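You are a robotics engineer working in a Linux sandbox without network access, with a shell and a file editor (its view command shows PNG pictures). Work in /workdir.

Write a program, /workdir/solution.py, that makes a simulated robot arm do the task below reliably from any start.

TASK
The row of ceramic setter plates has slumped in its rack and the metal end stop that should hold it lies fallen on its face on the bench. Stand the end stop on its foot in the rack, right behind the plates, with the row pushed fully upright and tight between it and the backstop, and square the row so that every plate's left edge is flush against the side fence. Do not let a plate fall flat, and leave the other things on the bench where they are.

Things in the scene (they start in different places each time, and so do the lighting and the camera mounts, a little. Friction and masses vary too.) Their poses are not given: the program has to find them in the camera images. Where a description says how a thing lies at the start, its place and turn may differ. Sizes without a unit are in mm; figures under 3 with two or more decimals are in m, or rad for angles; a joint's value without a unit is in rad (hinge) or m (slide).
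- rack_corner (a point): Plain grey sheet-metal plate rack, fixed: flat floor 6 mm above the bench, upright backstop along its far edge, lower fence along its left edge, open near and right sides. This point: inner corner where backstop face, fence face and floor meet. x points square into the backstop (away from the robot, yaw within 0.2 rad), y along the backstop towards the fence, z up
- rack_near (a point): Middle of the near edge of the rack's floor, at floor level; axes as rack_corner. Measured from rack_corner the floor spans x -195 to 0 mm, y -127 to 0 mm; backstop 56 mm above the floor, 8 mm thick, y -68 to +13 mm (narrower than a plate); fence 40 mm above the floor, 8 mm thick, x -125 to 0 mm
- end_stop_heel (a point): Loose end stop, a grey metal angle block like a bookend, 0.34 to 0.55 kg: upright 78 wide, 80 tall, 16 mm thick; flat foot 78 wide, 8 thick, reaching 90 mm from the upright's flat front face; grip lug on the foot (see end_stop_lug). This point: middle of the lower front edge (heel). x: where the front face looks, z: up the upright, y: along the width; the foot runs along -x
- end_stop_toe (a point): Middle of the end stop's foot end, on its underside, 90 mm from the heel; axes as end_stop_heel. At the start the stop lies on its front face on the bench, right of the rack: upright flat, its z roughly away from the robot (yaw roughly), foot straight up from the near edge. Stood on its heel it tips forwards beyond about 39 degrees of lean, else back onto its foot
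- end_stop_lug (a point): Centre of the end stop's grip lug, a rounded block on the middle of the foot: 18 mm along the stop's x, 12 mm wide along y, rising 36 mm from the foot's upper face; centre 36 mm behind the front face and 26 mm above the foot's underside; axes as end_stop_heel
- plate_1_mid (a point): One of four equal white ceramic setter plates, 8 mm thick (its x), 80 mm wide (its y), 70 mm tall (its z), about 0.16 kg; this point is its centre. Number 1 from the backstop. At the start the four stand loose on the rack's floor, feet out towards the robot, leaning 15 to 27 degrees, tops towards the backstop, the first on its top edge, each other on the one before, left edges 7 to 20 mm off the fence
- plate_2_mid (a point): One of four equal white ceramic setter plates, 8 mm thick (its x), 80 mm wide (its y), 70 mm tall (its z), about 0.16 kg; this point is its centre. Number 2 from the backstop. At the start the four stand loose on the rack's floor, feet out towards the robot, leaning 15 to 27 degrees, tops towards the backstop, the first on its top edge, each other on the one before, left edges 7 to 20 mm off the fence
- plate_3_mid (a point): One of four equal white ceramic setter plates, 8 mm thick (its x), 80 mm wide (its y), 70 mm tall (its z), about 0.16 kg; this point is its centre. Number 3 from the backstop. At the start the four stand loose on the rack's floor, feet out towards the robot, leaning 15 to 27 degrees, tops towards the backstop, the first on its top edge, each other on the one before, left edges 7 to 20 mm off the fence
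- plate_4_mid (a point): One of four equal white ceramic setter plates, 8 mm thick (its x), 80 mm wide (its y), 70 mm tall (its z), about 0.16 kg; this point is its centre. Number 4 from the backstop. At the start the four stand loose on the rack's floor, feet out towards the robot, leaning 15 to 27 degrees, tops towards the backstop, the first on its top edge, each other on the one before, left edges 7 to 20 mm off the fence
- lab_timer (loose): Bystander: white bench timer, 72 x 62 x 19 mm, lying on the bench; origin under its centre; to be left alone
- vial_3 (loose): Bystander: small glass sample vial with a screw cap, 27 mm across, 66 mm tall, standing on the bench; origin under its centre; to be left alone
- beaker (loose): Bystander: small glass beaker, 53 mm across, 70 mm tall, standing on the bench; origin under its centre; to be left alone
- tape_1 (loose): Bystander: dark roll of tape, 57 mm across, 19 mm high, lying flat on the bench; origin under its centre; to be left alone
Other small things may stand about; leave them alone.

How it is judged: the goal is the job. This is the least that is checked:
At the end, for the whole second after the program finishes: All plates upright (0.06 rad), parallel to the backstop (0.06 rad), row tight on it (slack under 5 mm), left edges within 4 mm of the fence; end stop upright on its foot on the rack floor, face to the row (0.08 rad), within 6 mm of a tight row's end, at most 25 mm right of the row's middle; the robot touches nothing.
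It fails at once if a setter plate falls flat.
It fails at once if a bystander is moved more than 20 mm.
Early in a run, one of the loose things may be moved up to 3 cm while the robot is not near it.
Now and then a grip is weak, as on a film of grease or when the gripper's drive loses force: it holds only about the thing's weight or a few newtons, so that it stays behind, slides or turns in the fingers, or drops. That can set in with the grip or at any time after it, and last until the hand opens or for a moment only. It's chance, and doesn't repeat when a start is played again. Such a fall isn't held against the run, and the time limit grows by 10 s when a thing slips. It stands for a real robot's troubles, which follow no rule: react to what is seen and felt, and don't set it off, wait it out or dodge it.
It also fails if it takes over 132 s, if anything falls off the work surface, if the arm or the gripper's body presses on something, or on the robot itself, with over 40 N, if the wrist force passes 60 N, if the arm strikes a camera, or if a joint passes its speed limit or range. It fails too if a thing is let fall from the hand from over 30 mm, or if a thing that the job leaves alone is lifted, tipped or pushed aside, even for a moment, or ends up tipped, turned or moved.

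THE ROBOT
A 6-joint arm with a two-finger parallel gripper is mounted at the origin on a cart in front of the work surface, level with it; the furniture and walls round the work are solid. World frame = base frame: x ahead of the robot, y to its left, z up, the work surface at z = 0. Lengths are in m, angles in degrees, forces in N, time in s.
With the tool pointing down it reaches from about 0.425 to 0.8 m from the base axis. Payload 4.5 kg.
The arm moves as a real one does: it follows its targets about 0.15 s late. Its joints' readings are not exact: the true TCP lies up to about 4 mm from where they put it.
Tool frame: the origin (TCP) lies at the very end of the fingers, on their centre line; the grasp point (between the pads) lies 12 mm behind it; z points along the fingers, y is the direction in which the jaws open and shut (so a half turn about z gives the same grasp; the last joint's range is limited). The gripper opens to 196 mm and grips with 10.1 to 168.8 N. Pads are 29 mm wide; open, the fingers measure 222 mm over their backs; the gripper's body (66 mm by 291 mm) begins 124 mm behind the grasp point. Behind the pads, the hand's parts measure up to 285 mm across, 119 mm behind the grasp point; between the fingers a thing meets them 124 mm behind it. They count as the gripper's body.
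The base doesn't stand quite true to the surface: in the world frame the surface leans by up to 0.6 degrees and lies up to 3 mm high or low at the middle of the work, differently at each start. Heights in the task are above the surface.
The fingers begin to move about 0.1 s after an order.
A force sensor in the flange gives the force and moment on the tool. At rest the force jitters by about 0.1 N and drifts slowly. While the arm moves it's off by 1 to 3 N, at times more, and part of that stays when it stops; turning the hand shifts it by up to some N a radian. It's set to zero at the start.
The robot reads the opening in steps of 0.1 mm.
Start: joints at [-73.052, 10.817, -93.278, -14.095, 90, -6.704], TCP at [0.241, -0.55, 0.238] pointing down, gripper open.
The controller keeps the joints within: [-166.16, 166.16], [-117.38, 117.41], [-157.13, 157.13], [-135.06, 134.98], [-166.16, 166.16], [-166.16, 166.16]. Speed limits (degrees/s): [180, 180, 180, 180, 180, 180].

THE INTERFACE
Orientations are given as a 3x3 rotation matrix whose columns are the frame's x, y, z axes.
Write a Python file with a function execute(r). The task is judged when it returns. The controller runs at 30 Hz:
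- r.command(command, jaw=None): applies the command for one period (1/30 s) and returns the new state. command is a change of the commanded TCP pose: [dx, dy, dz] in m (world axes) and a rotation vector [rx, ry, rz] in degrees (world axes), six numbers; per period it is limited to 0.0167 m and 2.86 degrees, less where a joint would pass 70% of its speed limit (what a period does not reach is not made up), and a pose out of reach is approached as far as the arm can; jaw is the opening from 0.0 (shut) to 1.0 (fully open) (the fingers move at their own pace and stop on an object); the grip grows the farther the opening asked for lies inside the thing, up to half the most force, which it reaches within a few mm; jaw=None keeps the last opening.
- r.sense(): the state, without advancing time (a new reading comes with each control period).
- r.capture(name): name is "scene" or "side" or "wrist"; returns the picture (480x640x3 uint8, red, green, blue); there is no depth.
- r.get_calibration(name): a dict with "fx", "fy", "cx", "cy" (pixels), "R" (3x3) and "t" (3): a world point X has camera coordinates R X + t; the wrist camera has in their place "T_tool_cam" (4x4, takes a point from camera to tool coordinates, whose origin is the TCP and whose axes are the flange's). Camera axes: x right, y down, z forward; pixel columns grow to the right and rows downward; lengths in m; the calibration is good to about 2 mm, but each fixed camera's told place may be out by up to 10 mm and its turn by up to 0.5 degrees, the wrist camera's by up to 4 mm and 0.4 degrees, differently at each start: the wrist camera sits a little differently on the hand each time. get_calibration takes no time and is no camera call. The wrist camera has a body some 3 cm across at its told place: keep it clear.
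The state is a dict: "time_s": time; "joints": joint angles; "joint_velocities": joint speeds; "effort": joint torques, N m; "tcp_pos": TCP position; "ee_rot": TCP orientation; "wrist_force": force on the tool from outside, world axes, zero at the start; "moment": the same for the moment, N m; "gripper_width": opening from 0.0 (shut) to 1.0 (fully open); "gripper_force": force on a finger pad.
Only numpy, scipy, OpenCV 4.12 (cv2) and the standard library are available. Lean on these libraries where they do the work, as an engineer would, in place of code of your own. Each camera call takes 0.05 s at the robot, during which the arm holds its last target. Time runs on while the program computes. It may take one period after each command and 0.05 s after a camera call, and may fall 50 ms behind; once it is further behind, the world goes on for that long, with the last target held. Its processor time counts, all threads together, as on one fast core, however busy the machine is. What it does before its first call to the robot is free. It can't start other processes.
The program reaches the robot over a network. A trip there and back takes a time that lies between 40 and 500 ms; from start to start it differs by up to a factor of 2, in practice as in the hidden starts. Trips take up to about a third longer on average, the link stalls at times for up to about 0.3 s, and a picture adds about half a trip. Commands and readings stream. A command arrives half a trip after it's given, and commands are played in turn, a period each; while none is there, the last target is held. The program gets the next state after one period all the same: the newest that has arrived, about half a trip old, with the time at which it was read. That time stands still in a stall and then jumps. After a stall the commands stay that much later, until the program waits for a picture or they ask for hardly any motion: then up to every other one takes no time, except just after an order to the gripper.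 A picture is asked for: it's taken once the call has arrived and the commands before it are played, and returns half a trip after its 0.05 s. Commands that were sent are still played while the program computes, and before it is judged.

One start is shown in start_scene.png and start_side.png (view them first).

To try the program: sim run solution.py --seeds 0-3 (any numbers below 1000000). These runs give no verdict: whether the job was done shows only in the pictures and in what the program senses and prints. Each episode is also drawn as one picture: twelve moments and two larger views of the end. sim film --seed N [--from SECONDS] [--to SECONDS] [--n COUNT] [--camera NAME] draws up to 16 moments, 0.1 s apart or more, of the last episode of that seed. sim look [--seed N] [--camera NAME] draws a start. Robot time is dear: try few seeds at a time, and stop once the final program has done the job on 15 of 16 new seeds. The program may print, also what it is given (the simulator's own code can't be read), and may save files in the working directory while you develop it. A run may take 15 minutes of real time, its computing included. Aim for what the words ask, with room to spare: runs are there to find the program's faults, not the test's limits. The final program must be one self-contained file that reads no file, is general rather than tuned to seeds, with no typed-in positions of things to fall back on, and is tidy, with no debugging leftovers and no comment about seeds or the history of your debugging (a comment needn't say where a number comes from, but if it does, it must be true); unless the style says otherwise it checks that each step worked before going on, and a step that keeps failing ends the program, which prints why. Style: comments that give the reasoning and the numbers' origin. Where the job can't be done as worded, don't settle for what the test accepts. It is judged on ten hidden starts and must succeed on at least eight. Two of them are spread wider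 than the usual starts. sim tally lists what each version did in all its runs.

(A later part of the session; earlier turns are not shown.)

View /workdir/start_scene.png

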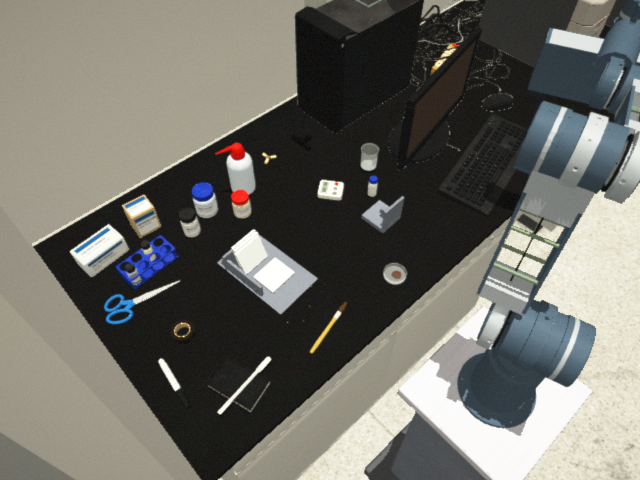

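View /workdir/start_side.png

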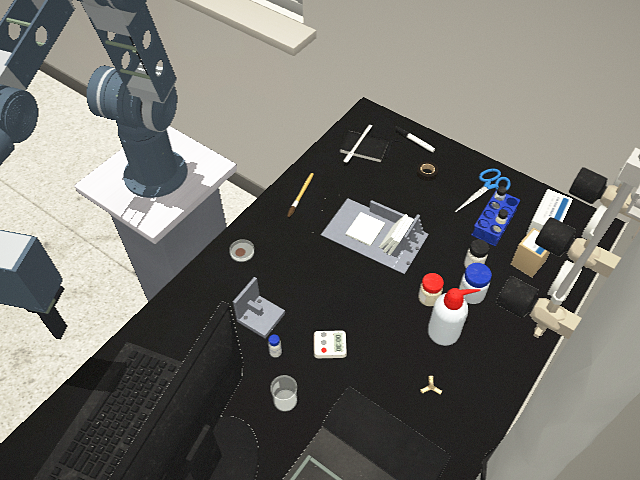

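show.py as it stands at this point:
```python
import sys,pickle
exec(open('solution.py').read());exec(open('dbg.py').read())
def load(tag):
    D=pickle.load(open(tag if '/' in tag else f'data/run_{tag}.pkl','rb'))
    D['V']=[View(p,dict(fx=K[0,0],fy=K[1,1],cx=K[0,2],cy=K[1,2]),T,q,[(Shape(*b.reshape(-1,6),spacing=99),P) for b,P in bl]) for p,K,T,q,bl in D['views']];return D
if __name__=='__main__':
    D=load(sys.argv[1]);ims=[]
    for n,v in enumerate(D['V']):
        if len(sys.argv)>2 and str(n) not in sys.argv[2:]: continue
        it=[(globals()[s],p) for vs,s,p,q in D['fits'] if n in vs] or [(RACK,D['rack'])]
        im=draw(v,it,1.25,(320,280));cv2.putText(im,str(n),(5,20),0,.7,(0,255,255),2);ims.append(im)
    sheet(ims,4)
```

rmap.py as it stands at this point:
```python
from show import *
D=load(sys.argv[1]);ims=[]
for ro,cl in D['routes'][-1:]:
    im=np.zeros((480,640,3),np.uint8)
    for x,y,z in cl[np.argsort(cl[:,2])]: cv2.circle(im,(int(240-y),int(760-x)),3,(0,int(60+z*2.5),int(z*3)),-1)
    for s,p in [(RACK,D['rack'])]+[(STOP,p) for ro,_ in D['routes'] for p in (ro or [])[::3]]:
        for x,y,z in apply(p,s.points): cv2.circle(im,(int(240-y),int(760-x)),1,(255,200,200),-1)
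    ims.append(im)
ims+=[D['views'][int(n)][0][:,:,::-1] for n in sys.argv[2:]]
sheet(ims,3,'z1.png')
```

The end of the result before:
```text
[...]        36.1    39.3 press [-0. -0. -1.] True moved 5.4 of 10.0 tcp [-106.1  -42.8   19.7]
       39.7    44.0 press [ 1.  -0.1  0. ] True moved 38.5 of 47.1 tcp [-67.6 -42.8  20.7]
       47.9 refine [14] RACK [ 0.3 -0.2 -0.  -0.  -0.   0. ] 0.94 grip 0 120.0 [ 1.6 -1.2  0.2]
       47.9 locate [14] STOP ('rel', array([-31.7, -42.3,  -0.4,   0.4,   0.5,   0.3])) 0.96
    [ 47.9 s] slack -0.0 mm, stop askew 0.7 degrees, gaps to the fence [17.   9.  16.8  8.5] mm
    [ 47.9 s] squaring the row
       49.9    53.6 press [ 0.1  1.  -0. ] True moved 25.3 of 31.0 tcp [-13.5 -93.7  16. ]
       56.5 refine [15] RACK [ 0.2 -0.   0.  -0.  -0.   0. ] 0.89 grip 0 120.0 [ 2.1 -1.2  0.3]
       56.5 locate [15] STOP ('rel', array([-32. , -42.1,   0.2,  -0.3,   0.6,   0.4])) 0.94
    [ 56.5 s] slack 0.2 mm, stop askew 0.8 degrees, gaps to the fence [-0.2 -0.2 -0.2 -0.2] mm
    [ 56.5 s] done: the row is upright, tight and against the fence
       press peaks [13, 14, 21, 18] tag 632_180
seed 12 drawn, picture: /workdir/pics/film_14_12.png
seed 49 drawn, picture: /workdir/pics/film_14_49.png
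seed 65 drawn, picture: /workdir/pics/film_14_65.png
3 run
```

```bash
cd /workdir; python3 - <<'E'
from show import *
D=load('660_246')
for p,o,s in D['log'][::3]:
    if 19<s['time_s']<23 or 28<s['time_s']<30.3:
        T=forward(s['joints']);print(s['time_s'],p[:3,3].round(),T[:3,3].round(1),s['joints'].round(),round(196*s['gripper_width'],1),round(s['gripper_force']),s['wrist_force'].round(1),s['moment'].round(1))
for ro,_ in D['routes']:
    if ro: print([six(p) for p in ro])
E
python3 rmap.py 660_246 7 8 9 10 11; python3 show.py 605_265 8 9 11 12 15; sim tally | tail -3
```

View /workdir/z1.png

View /workdir/z.png

```text
19.075 [ 528. -286.   83.] [ 527.8 -286.2   83.7] [ -20.   27. -115.  -55.   60.   86.] 7.8 59 [ 0.3  0.9 -5.5] [ 2.  -0.5 -0. ]
19.2583 [ 528. -286.   86.] [ 527.9 -286.3   83.9] [ -20.   27. -115.  -55.   60.   86.] 7.8 59 [ 0.1  1.  -5.4] [ 2.  -0.5 -0. ]
19.35 [ 528. -286.   94.] [ 527.9 -286.3   83.9] [ -20.   27. -115.  -55.   60.   86.] 7.8 59 [-0.   1.2 -5.5] [ 2.  -0.5 -0. ]
19.45 [ 528. -286.  108.] [ 527.9 -286.3   84. ] [ -20.   27. -115.  -55.   60.   86.] 7.8 59 [ 0.3  0.6 -5.8] [ 2.  -0.5 -0. ]
19.5417 [ 527. -286.  123.] [ 527.9 -286.3   84. ] [ -20.   27. -115.  -55.   60.   86.] 7.8 59 [ 0.3  1.  -5.5] [ 2.  -0.5 -0. ]
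19.6417 [ 527. -286.  138.] [ 528.  -286.3   84.1] [ -20.   27. -115.  -55.   60.   86.] 7.8 59 [ 0.3  1.  -5.7] [ 2.  -0.5 -0. ]
19.8 [ 526. -286.  152.] [ 527.7 -286.2   85.7] [ -20.   27. -115.  -54.   60.   86.] 7.8 59 [ 0.1  1.  -7.5] [ 2.1 -0.5 -0. ]
19.8833 [ 515. -277.  152.] [ 527.5 -286.2   90.7] [ -20.   26. -115.  -53.   60.   86.] 7.8 59 [ 0.5  1.2 -8.4] [ 2.2 -0.5 -0. ]
19.9833 [ 503. -267.  152.] [ 527.7 -286.2  102. ] [ -20.   25. -115.  -51.   60.   86.] 7.8 59 [-0.1  1.3 -7.2] [ 2.1 -0.5 -0. ]
20.0833 [ 492. -258.  152.] [ 524.3 -281.9  108.6] [ -20.   23. -114.  -49.   61.   86.] 8.0 79 [  3.1  -2.1 -46.4] [ 7.4 -1.3  0.4]
20.1333 [ 523. -280.  111.] [ 522.3 -279.9  112. ] [ -20.   22. -114.  -47.   61.   85.] 8.7 86 [  1.5   1.1 -54. ] [ 9.1 -0.8  0.2]
20.1833 [ 523. -280.  111.] [ 521.2 -279.   117.3] [ -20.   22. -113.  -46.   61.   85.] 10.1 86 [ -2.1   0.3 -54.3] [ 9.1 -0.3 -0.1]
20.2833 [ 523. -280.  111.] [ 520.  -278.4  130.4] [ -20.   20. -113.  -43.   61.   85.] 13.4 85 [ -2.5   1.8 -47.1] [ 9.4  1.1 -0.8]
20.4333 [ 523. -280.  111.] [ 511.2 -277.5  149.1] [ -20.   17. -114.  -43.   60.   85.] 10.7 80 [-16.2   2.7  -7. ] [ 3.1  5.  -2.9]
20.5917 [ 523. -280.  111.] [ 497.7 -263.3  153.1] [ -19.   14. -118.  -45.   60.   85.] 7.8 58 [-7.6  7.3  0. ] [ 2.5  0.4 -0.5]
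20.6667 [ 523. -280.  111.] [ 497.3 -262.   149.5] [ -19.   14. -118.  -44.   60.   86.] 7.8 59 [ 0.9  2.2 -5.1] [ 2.  -0.5  0. ]
20.7667 [ 523. -280.  111.] [ 498.  -262.1  143.8] [ -19.   15. -117.  -43.   60.   86.] 7.9 22 [-0.5  1.1 -6.1] [ 2.1 -0.5  0. ]
20.8417 [ 523. -280.  111.] [ 498.3 -262.4  142.5] [ -19.   15. -117.  -43.   61.   86.] 7.9 22 [ 0.3  1.3 -5.2] [ 2.  -0.6  0. ]
20.9667 [ 523. -280.  111.] [ 498.3 -262.5  141.7] [ -19.   15. -117.  -43.   61.   87.] 7.9 22 [ 0.5  1.3 -4.7] [ 2.  -0.5 -0. ]
21.0667 [ 523. -280.  111.] [ 498.2 -262.4  141.3] [ -19.   15. -117.  -43.   61.   87.] 7.9 22 [ 0.2  1.2 -4.7] [ 2.  -0.5 -0. ]
21.125 [ 523. -280.  111.] [ 498.1 -262.4  141.2] [ -19.   15. -117.  -43.   61.   87.] 7.9 22 [ 0.4  1.  -5. ] [ 2.  -0.5 -0. ]
21.225 [ 523. -280.  111.] [ 498.1 -262.4  141.1] [ -19.   15. -117.  -43.   61.   87.] 7.9 22 [-0.1  1.3 -5.1] [ 2.  -0.5 -0. ]
21.375 [ 523. -280.  111.] [ 498.1 -262.4  141. ] [ -19.   15. -117.  -43.   61.   87.] 7.9 22 [ 0.1  1.6 -4.9] [ 2.  -0.5 -0. ]
21.4417 [ 523. -280.  111.] [ 498.1 -262.4  141. ] [ -19.   15. -117.  -43.   61.   87.] 7.9 22 [ 0.1  1.2 -4.8] [ 2.  -0.5 -0. ]
21.5417 [ 523. -280.  111.] [ 498.1 -262.4  140.9] [ -19.   15. -117.  -43.   61.   87.] 7.9 22 [ 0.3  1.3 -5.2] [ 2.  -0.5 -0. ]
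21.6833 [ 523. -280.  111.] [ 498.1 -262.4  140.9] [ -19.   15. -117.  -43.   61.   87.] 7.9 22 [ 0.1  1.3 -4.8] [ 2.  -0.5 -0. ]
21.7583 [ 523. -280.  111.] [ 498.1 -262.4  140.9] [ -19.   15. -117.  -43.   61.   87.] 7.9 22 [ 0.   1.3 -5.1] [ 2.  -0.5 -0. ]
21.8583 [ 523. -280.  109.] [ 498.1 -262.4  140.9] [ -19.   15. -117.  -43.   61.   87.] 7.9 22 [ 0.2  1.1 -4.5] [ 2.  -0.5 -0. ]
21.9667 [ 523. -280.  108.] [ 498.1 -262.4  140.9] [ -19.   15. -117.  -43.   61.   87.] 7.9 22 [ 0.5  1.2 -4.9] [ 2.  -0.5 -0. ]
21.9917 [ 523. -280.  107.] [ 498.1 -262.4  140.9] [ -19.   15. -117.  -43.   61.   87.] 7.9 22 [-0.2  1.1 -4.9] [ 2.  -0.5 -0. ]
22.1917 [ 523. -280.  107.] [ 498.1 -262.4  140.9] [ -19.   15. -117.  -43.   61.   87.] 7.9 22 [-0.   1.2 -4.7] [ 2.  -0.5 -0. ]
22.2833 [ 523. -280.  107.] [ 498.1 -262.4  140.9] [ -19.   15. -117.  -43.   61.   87.] 7.9 22 [ 0.3  1.3 -4.9] [ 1.9 -0.5 -0. ]
22.3833 [ 523. -280.  107.] [ 498.  -262.4  140.6] [ -19.   16. -117.  -43.   61.   87.] 7.9 22 [-0.3  1.1 -4.8] [ 2.  -0.5 -0. ]
22.4667 [ 523. -280.  106.] [ 498.2 -262.4  140. ] [ -19.   16. -117.  -43.   61.   87.] 7.9 22 [ 0.3  0.6 -4.5] [ 1.9 -0.5 -0. ]
22.5667 [ 523. -280.  105.] [ 498.2 -262.4  138.9] [ -19.   16. -117.  -43.   61.   87.] 7.9 22 [ 0.2  1.2 -4.9] [ 2.  -0.5 -0. ]
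22.6667 [ 523. -280.  104.] [ 498.1 -262.4  137.6] [ -19.   16. -117.  -43.   61.   87.] 7.9 22 [-0.4  1.1 -5. ] [ 2.  -0.5 -0. ]
22.7833 [ 523. -280.  103.] [ 498.  -262.4  136.9] [ -19.   16. -117.  -44.   61.   87.] 7.9 22 [ 0.4  1.2 -4.7] [ 2.  -0.5 -0. ]
22.8917 [ 523. -280.  103.] [ 498.1 -262.4  136.8] [ -19.   16. -117.  -44.   61.   87.] 7.9 22 [ 0.3  1.2 -4.4] [ 2.  -0.5 -0. ]
22.9917 [ 523. -280.  102.] [ 498.1 -262.4  136.5] [ -19.   16. -117.  -44.   61.   87.] 7.9 22 [ 0.3  1.  -4.5] [ 2.  -0.5 -0. ]
28.0583 [ 523. -280.   69.] [ 498.1 -262.4  103.3] [ -19.   20. -120.  -50.   61.   87.] 7.9 22 [-0.   1.3 -4.3] [ 2.  -0.5 -0. ]
28.1583 [ 523. -280.   68.] [ 498.  -262.3  102.3] [ -19.   20. -120.  -50.   61.   87.] 7.9 22 [-0.4  1.5 -4.3] [ 2.  -0.5 -0. ]
28.3 [ 523. -280.   68.] [ 498.  -262.3  101.1] [ -19.   20. -120.  -51.   61.   87.] 7.9 22 [ 0.2  1.5 -5.5] [ 2.  -0.5 -0. ]
28.3917 [ 523. -280.   68.] [ 498.  -262.3  100.5] [ -19.   21. -120.  -51.   61.   87.] 7.9 22 [ 0.3  1.2 -4.9] [ 2.  -0.5 -0. ]
28.4917 [ 523. -280.   68.] [ 498.  -262.3   99.9] [ -19.   21. -120.  -51.   61.   87.] 7.9 22 [ 0.3  1.1 -5.3] [ 2.  -0.5 -0. ]
28.5917 [ 523. -280.   68.] [ 498.1 -262.3   99.4] [ -19.   21. -120.  -51.   61.   87.] 7.9 22 [-0.   1.3 -5.2] [ 1.9 -0.5  0. ]
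28.6833 [ 523. -280.   68.] [ 498.  -262.3   98.8] [ -19.   21. -120.  -51.   61.   87.] 7.9 22 [ 0.5  1.5 -5. ] [ 2.  -0.5 -0. ]
28.7833 [ 523. -280.   68.] [ 498.  -262.3   98.4] [ -19.   21. -120.  -51.   61.   87.] 7.9 22 [ 0.   1.3 -5.2] [ 2.  -0.5 -0. ]
28.825 [ 523. -280.   68.] [ 498.  -262.3   98.4] [ -19.   21. -120.  -51.   61.   87.] 7.9 22 [ 0.2  1.3 -5.4] [ 1.9 -0.5 -0. ]
28.925 [ 523. -280.   68.] [ 498.  -262.3   98.4] [ -19.   21. -120.  -51.   61.   87.] 7.9 22 [ 0.2  1.3 -5. ] [ 2.  -0.5 -0. ]
29.0833 [ 523. -280.   68.] [ 498.  -262.3   98.4] [ -19.   21. -120.  -51.   61.   87.] 7.9 22 [ 0.1  1.2 -5.2] [ 1.9 -0.5 -0. ]
29.1917 [ 523. -280.   68.] [ 498.  -262.3   98.4] [ -19.   21. -120.  -51.   61.   87.] 7.9 22 [ 0.   1.3 -5.2] [ 1.9 -0.5 -0. ]
29.2917 [ 523. -280.   68.] [ 498.  -262.3   98.4] [ -19.   21. -120.  -51.   61.   87.] 7.9 22 [ 0.3  1.1 -5.1] [ 1.9 -0.5 -0. ]
29.3583 [ 523. -280.   68.] [ 498.  -262.3   98.4] [ -19.   21. -120.  -51.   61.   87.] 7.9 22 [ 0.1  1.5 -5. ] [ 1.9 -0.5 -0. ]
29.4583 [ 523. -280.   68.] [ 498.2 -263.    99. ] [ -19.   21. -120.  -51.   60.   87.] 18.4 0 [ 0.3  1.3 -0.1] [ 1.2 -0.4  0. ]
29.5917 [ 523. -280.   68.] [ 498.2 -263.    99. ] [ -19.   21. -120.  -51.   60.   87.] 32.9 0 [ 0.   1.4 -0.1] [ 1.2 -0.4 -0. ]
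29.675 [ 523. -280.   68.] [ 498.2 -263.    99. ] [ -19.   21. -120.  -51.   60.   87.] 33.8 0 [ 0.2  1.4 -0.2] [ 1.2 -0.4 -0. ]
29.775 [ 523. -280.   68.] [ 498.2 -263.    99. ] [ -19.   21. -120.  -51.   60.   87.] 34.0 0 [ 0.3  1.5 -0.1] [ 1.2 -0.4 -0. ]
29.875 [ 523. -280.   68.] [ 498.1 -262.9   98.9] [ -19.   21. -120.  -51.   60.   87.] 34.0 0 [ 0.6  1.6 -0.3] [ 1.2 -0.4 -0. ]
29.975 [ 523. -280.   68.] [ 498.  -262.9   98.9] [ -19.   21. -120.  -51.   60.   87.] 34.0 0 [ 0.3  1.3 -0.4] [ 1.2 -0.4 -0. ]
30.075 [ 523. -280.   71.] [ 498.  -262.9   98.8] [ -19.   21. -120.  -51.   60.   87.] 34.0 0 [ 0.3  1.5 -0.3] [ 1.2 -0.4 -0. ]
30.1417 [ 523. -279.   81.] [ 498.  -262.9   98.8] [ -19.   21. -120.  -51.   60.   87.] 34.0 0 [ 0.3  1.4 -0.6] [ 1.2 -0.4 -0. ]
30.2417 [ 524. -277.   97.] [ 497.9 -262.9   98.8] [ -19.   21. -120.  -51.   60.   87.] 34.0 0 [ 0.3  1.2 -0.4] [ 1.2 -0.4 -0. ]
[array([ 523.98, -284.77,   21.25,  -16.11,   -0.09,   90.05]), array([ 523.98, -284.77,   87.13,  -16.11,   -0.09,   90.05]), array([ 402.43, -185.14,   87.13,  -10.  ,    0.  ,   90.  ]), array([ 402.43, -185.14,   21.25,  -10.  ,    0.  ,   90.  ])]
[array([ 498.38, -229.82,   21.18,  -36.7 ,   -0.1 ,   89.87]), array([ 498.38, -229.82,   87.07,  -36.7 ,   -0.1 ,   89.87]), array([ 462.43, -110.14,   87.07,  -10.  ,    0.  ,   90.  ]), array([ 462.43, -110.14,   21.18,  -10.  ,    0.  ,   90.  ])]
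[array([ 486.96, -115.65,   11.64,  -10.11,    0.  ,   56.  ]), array([ 486.96, -116.36,   11.62,   10.59,    0.  ,   56.  ]), array([ 487.36, -117.  ,   11.6 ,   31.3 ,    0.  ,   56.  ]), array([ 488.1 , -117.43,   11.58,   52.  ,    0.  ,   56.  ])]
[array([514.62, -87.55,  21.41,  51.46,  -0.34,  -0.06]), array([500.75,  14.05,  21.01,  32.07,  -0.34,  -0.06]), array([518.15, 109.31,  20.62,  12.67,  -0.34,  -0.06]), array([566.31, 199.5 ,  20.22,  -6.73,  -0.34,  -0.06])]
version 8, inj2.py: 1 runs, on seeds 23; peak wrist force 49 N, highest fall 8 mm, largest shift of a thing to be left alone 0 mm
version 9, dev.py: 3 runs, on seeds 12,49,65; peak wrist force 53 N, highest fall 18 mm, largest shift of a thing to be left alone 0 mm
The program as it stands hasn't run.
```

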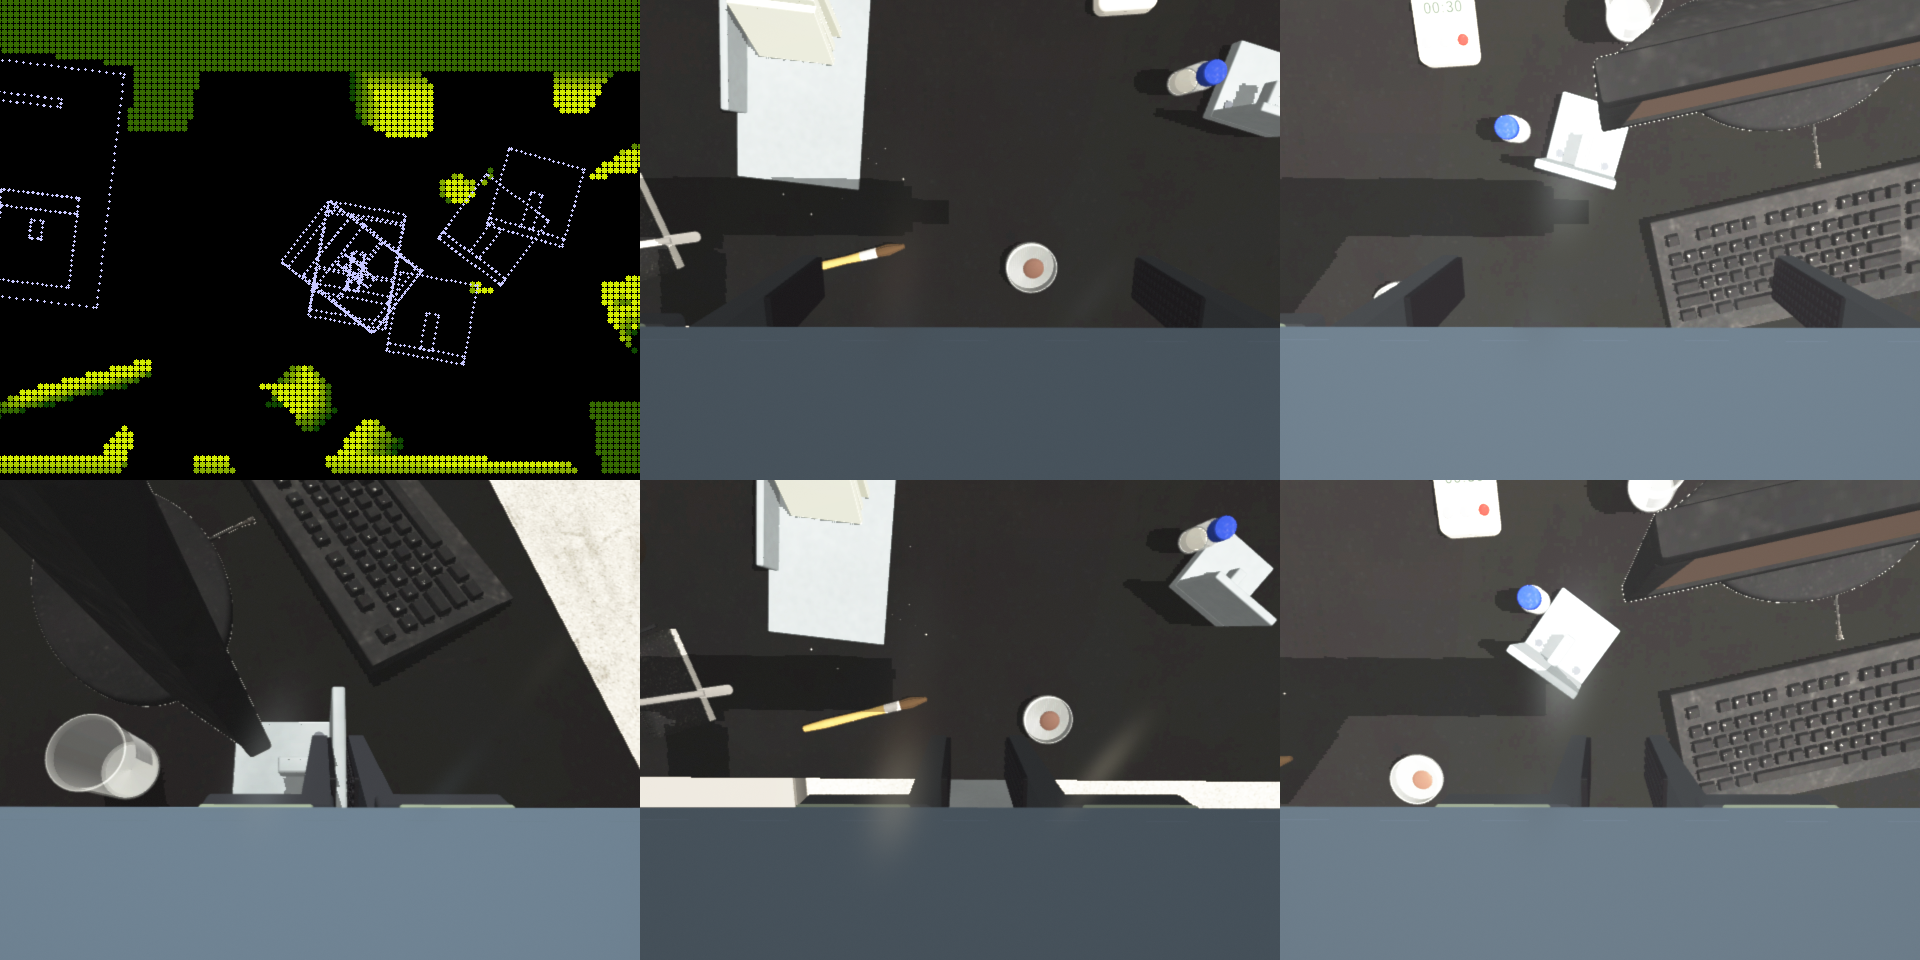

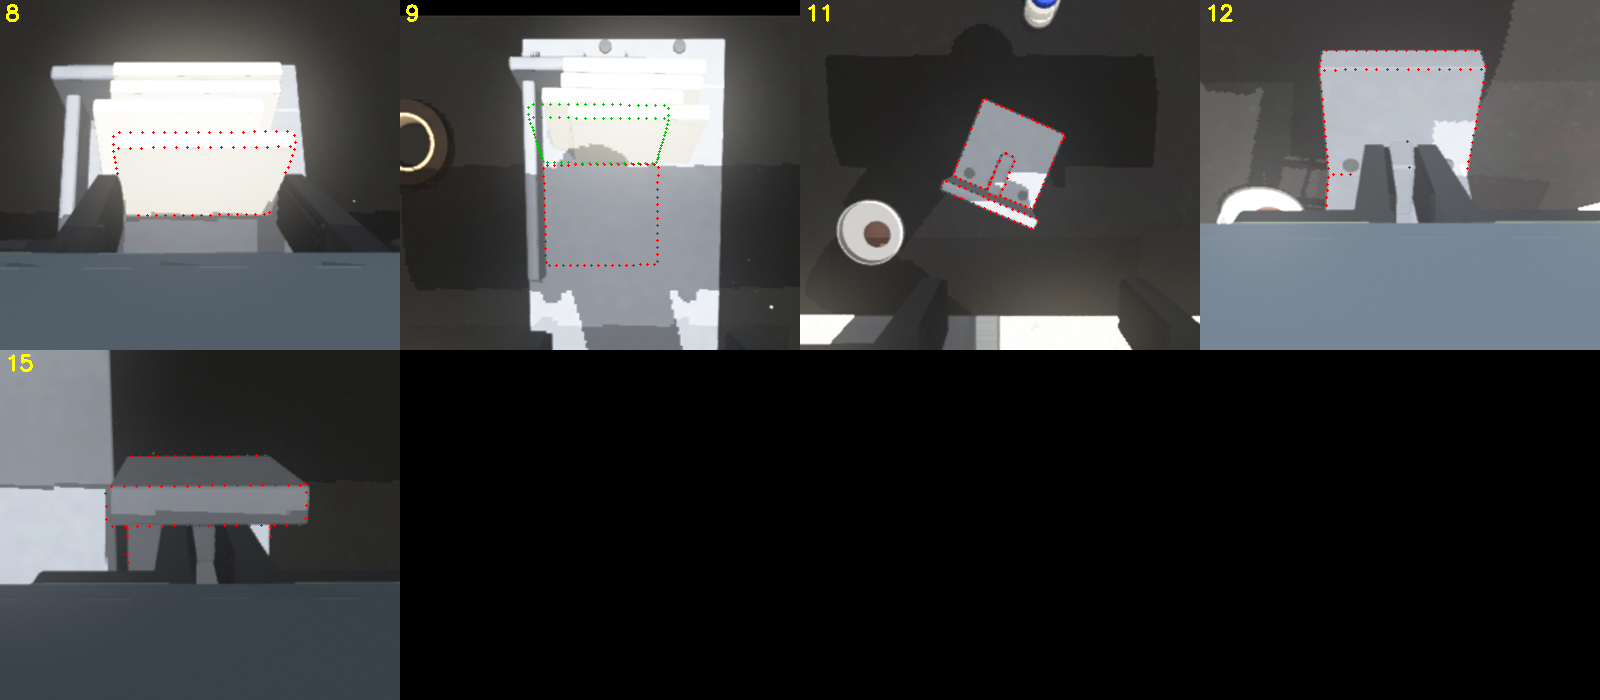

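```bash
cd /workdir; python3 - <<'E'
from show import *
D=load('660_246');D2=load('683_171');D3=load('632_180')
def pl(v,u,z):
    C=v.pose;d=C[:3,:3]@inv(v.lens)@np.r_[u,1];return C[:3,3]+d*(z-C[2,3])/d[2]
def tri(a,u,b,v):
    X=cv2.triangulatePoints(a.lens@inv(a.pose)[:3],b.lens@inv(b.pose)[:3],np.array(u,float),np.array(v,float))[:,0];return X[:3]/X[3]
V=D['V'];print(tri(V[8],(322,130),V[11],(383,55)),pl(V[8],(315,62),300),pl(V[8],(639,62),300),pl(V[11],(345,120),55))
M=(Shape((0,34,-420,0,52,306),(-40,0,-290,-90,0,120),spacing=8),shift(561,-312)@turn('z',10.5))
ims=[]
for v in (V[8],V[9],V[11],V[12],D2['V'][8],D2['V'][9]):
    v.picture=255*(v.picture/255)**.6;v.blockers=[];ims.append(draw(v,[M,FURNITURE[1]],1.6,(400,280),centre=(560,-340,80)))
sheet(ims,3)
E
```

View /workdir/z.png

```text
[ 557.48 -303.45  376.34] [ 583.91 -305.86  300.  ] [ 583.82 -435.1   300.  ] [ 569.44 -311.65   55.  ]
```

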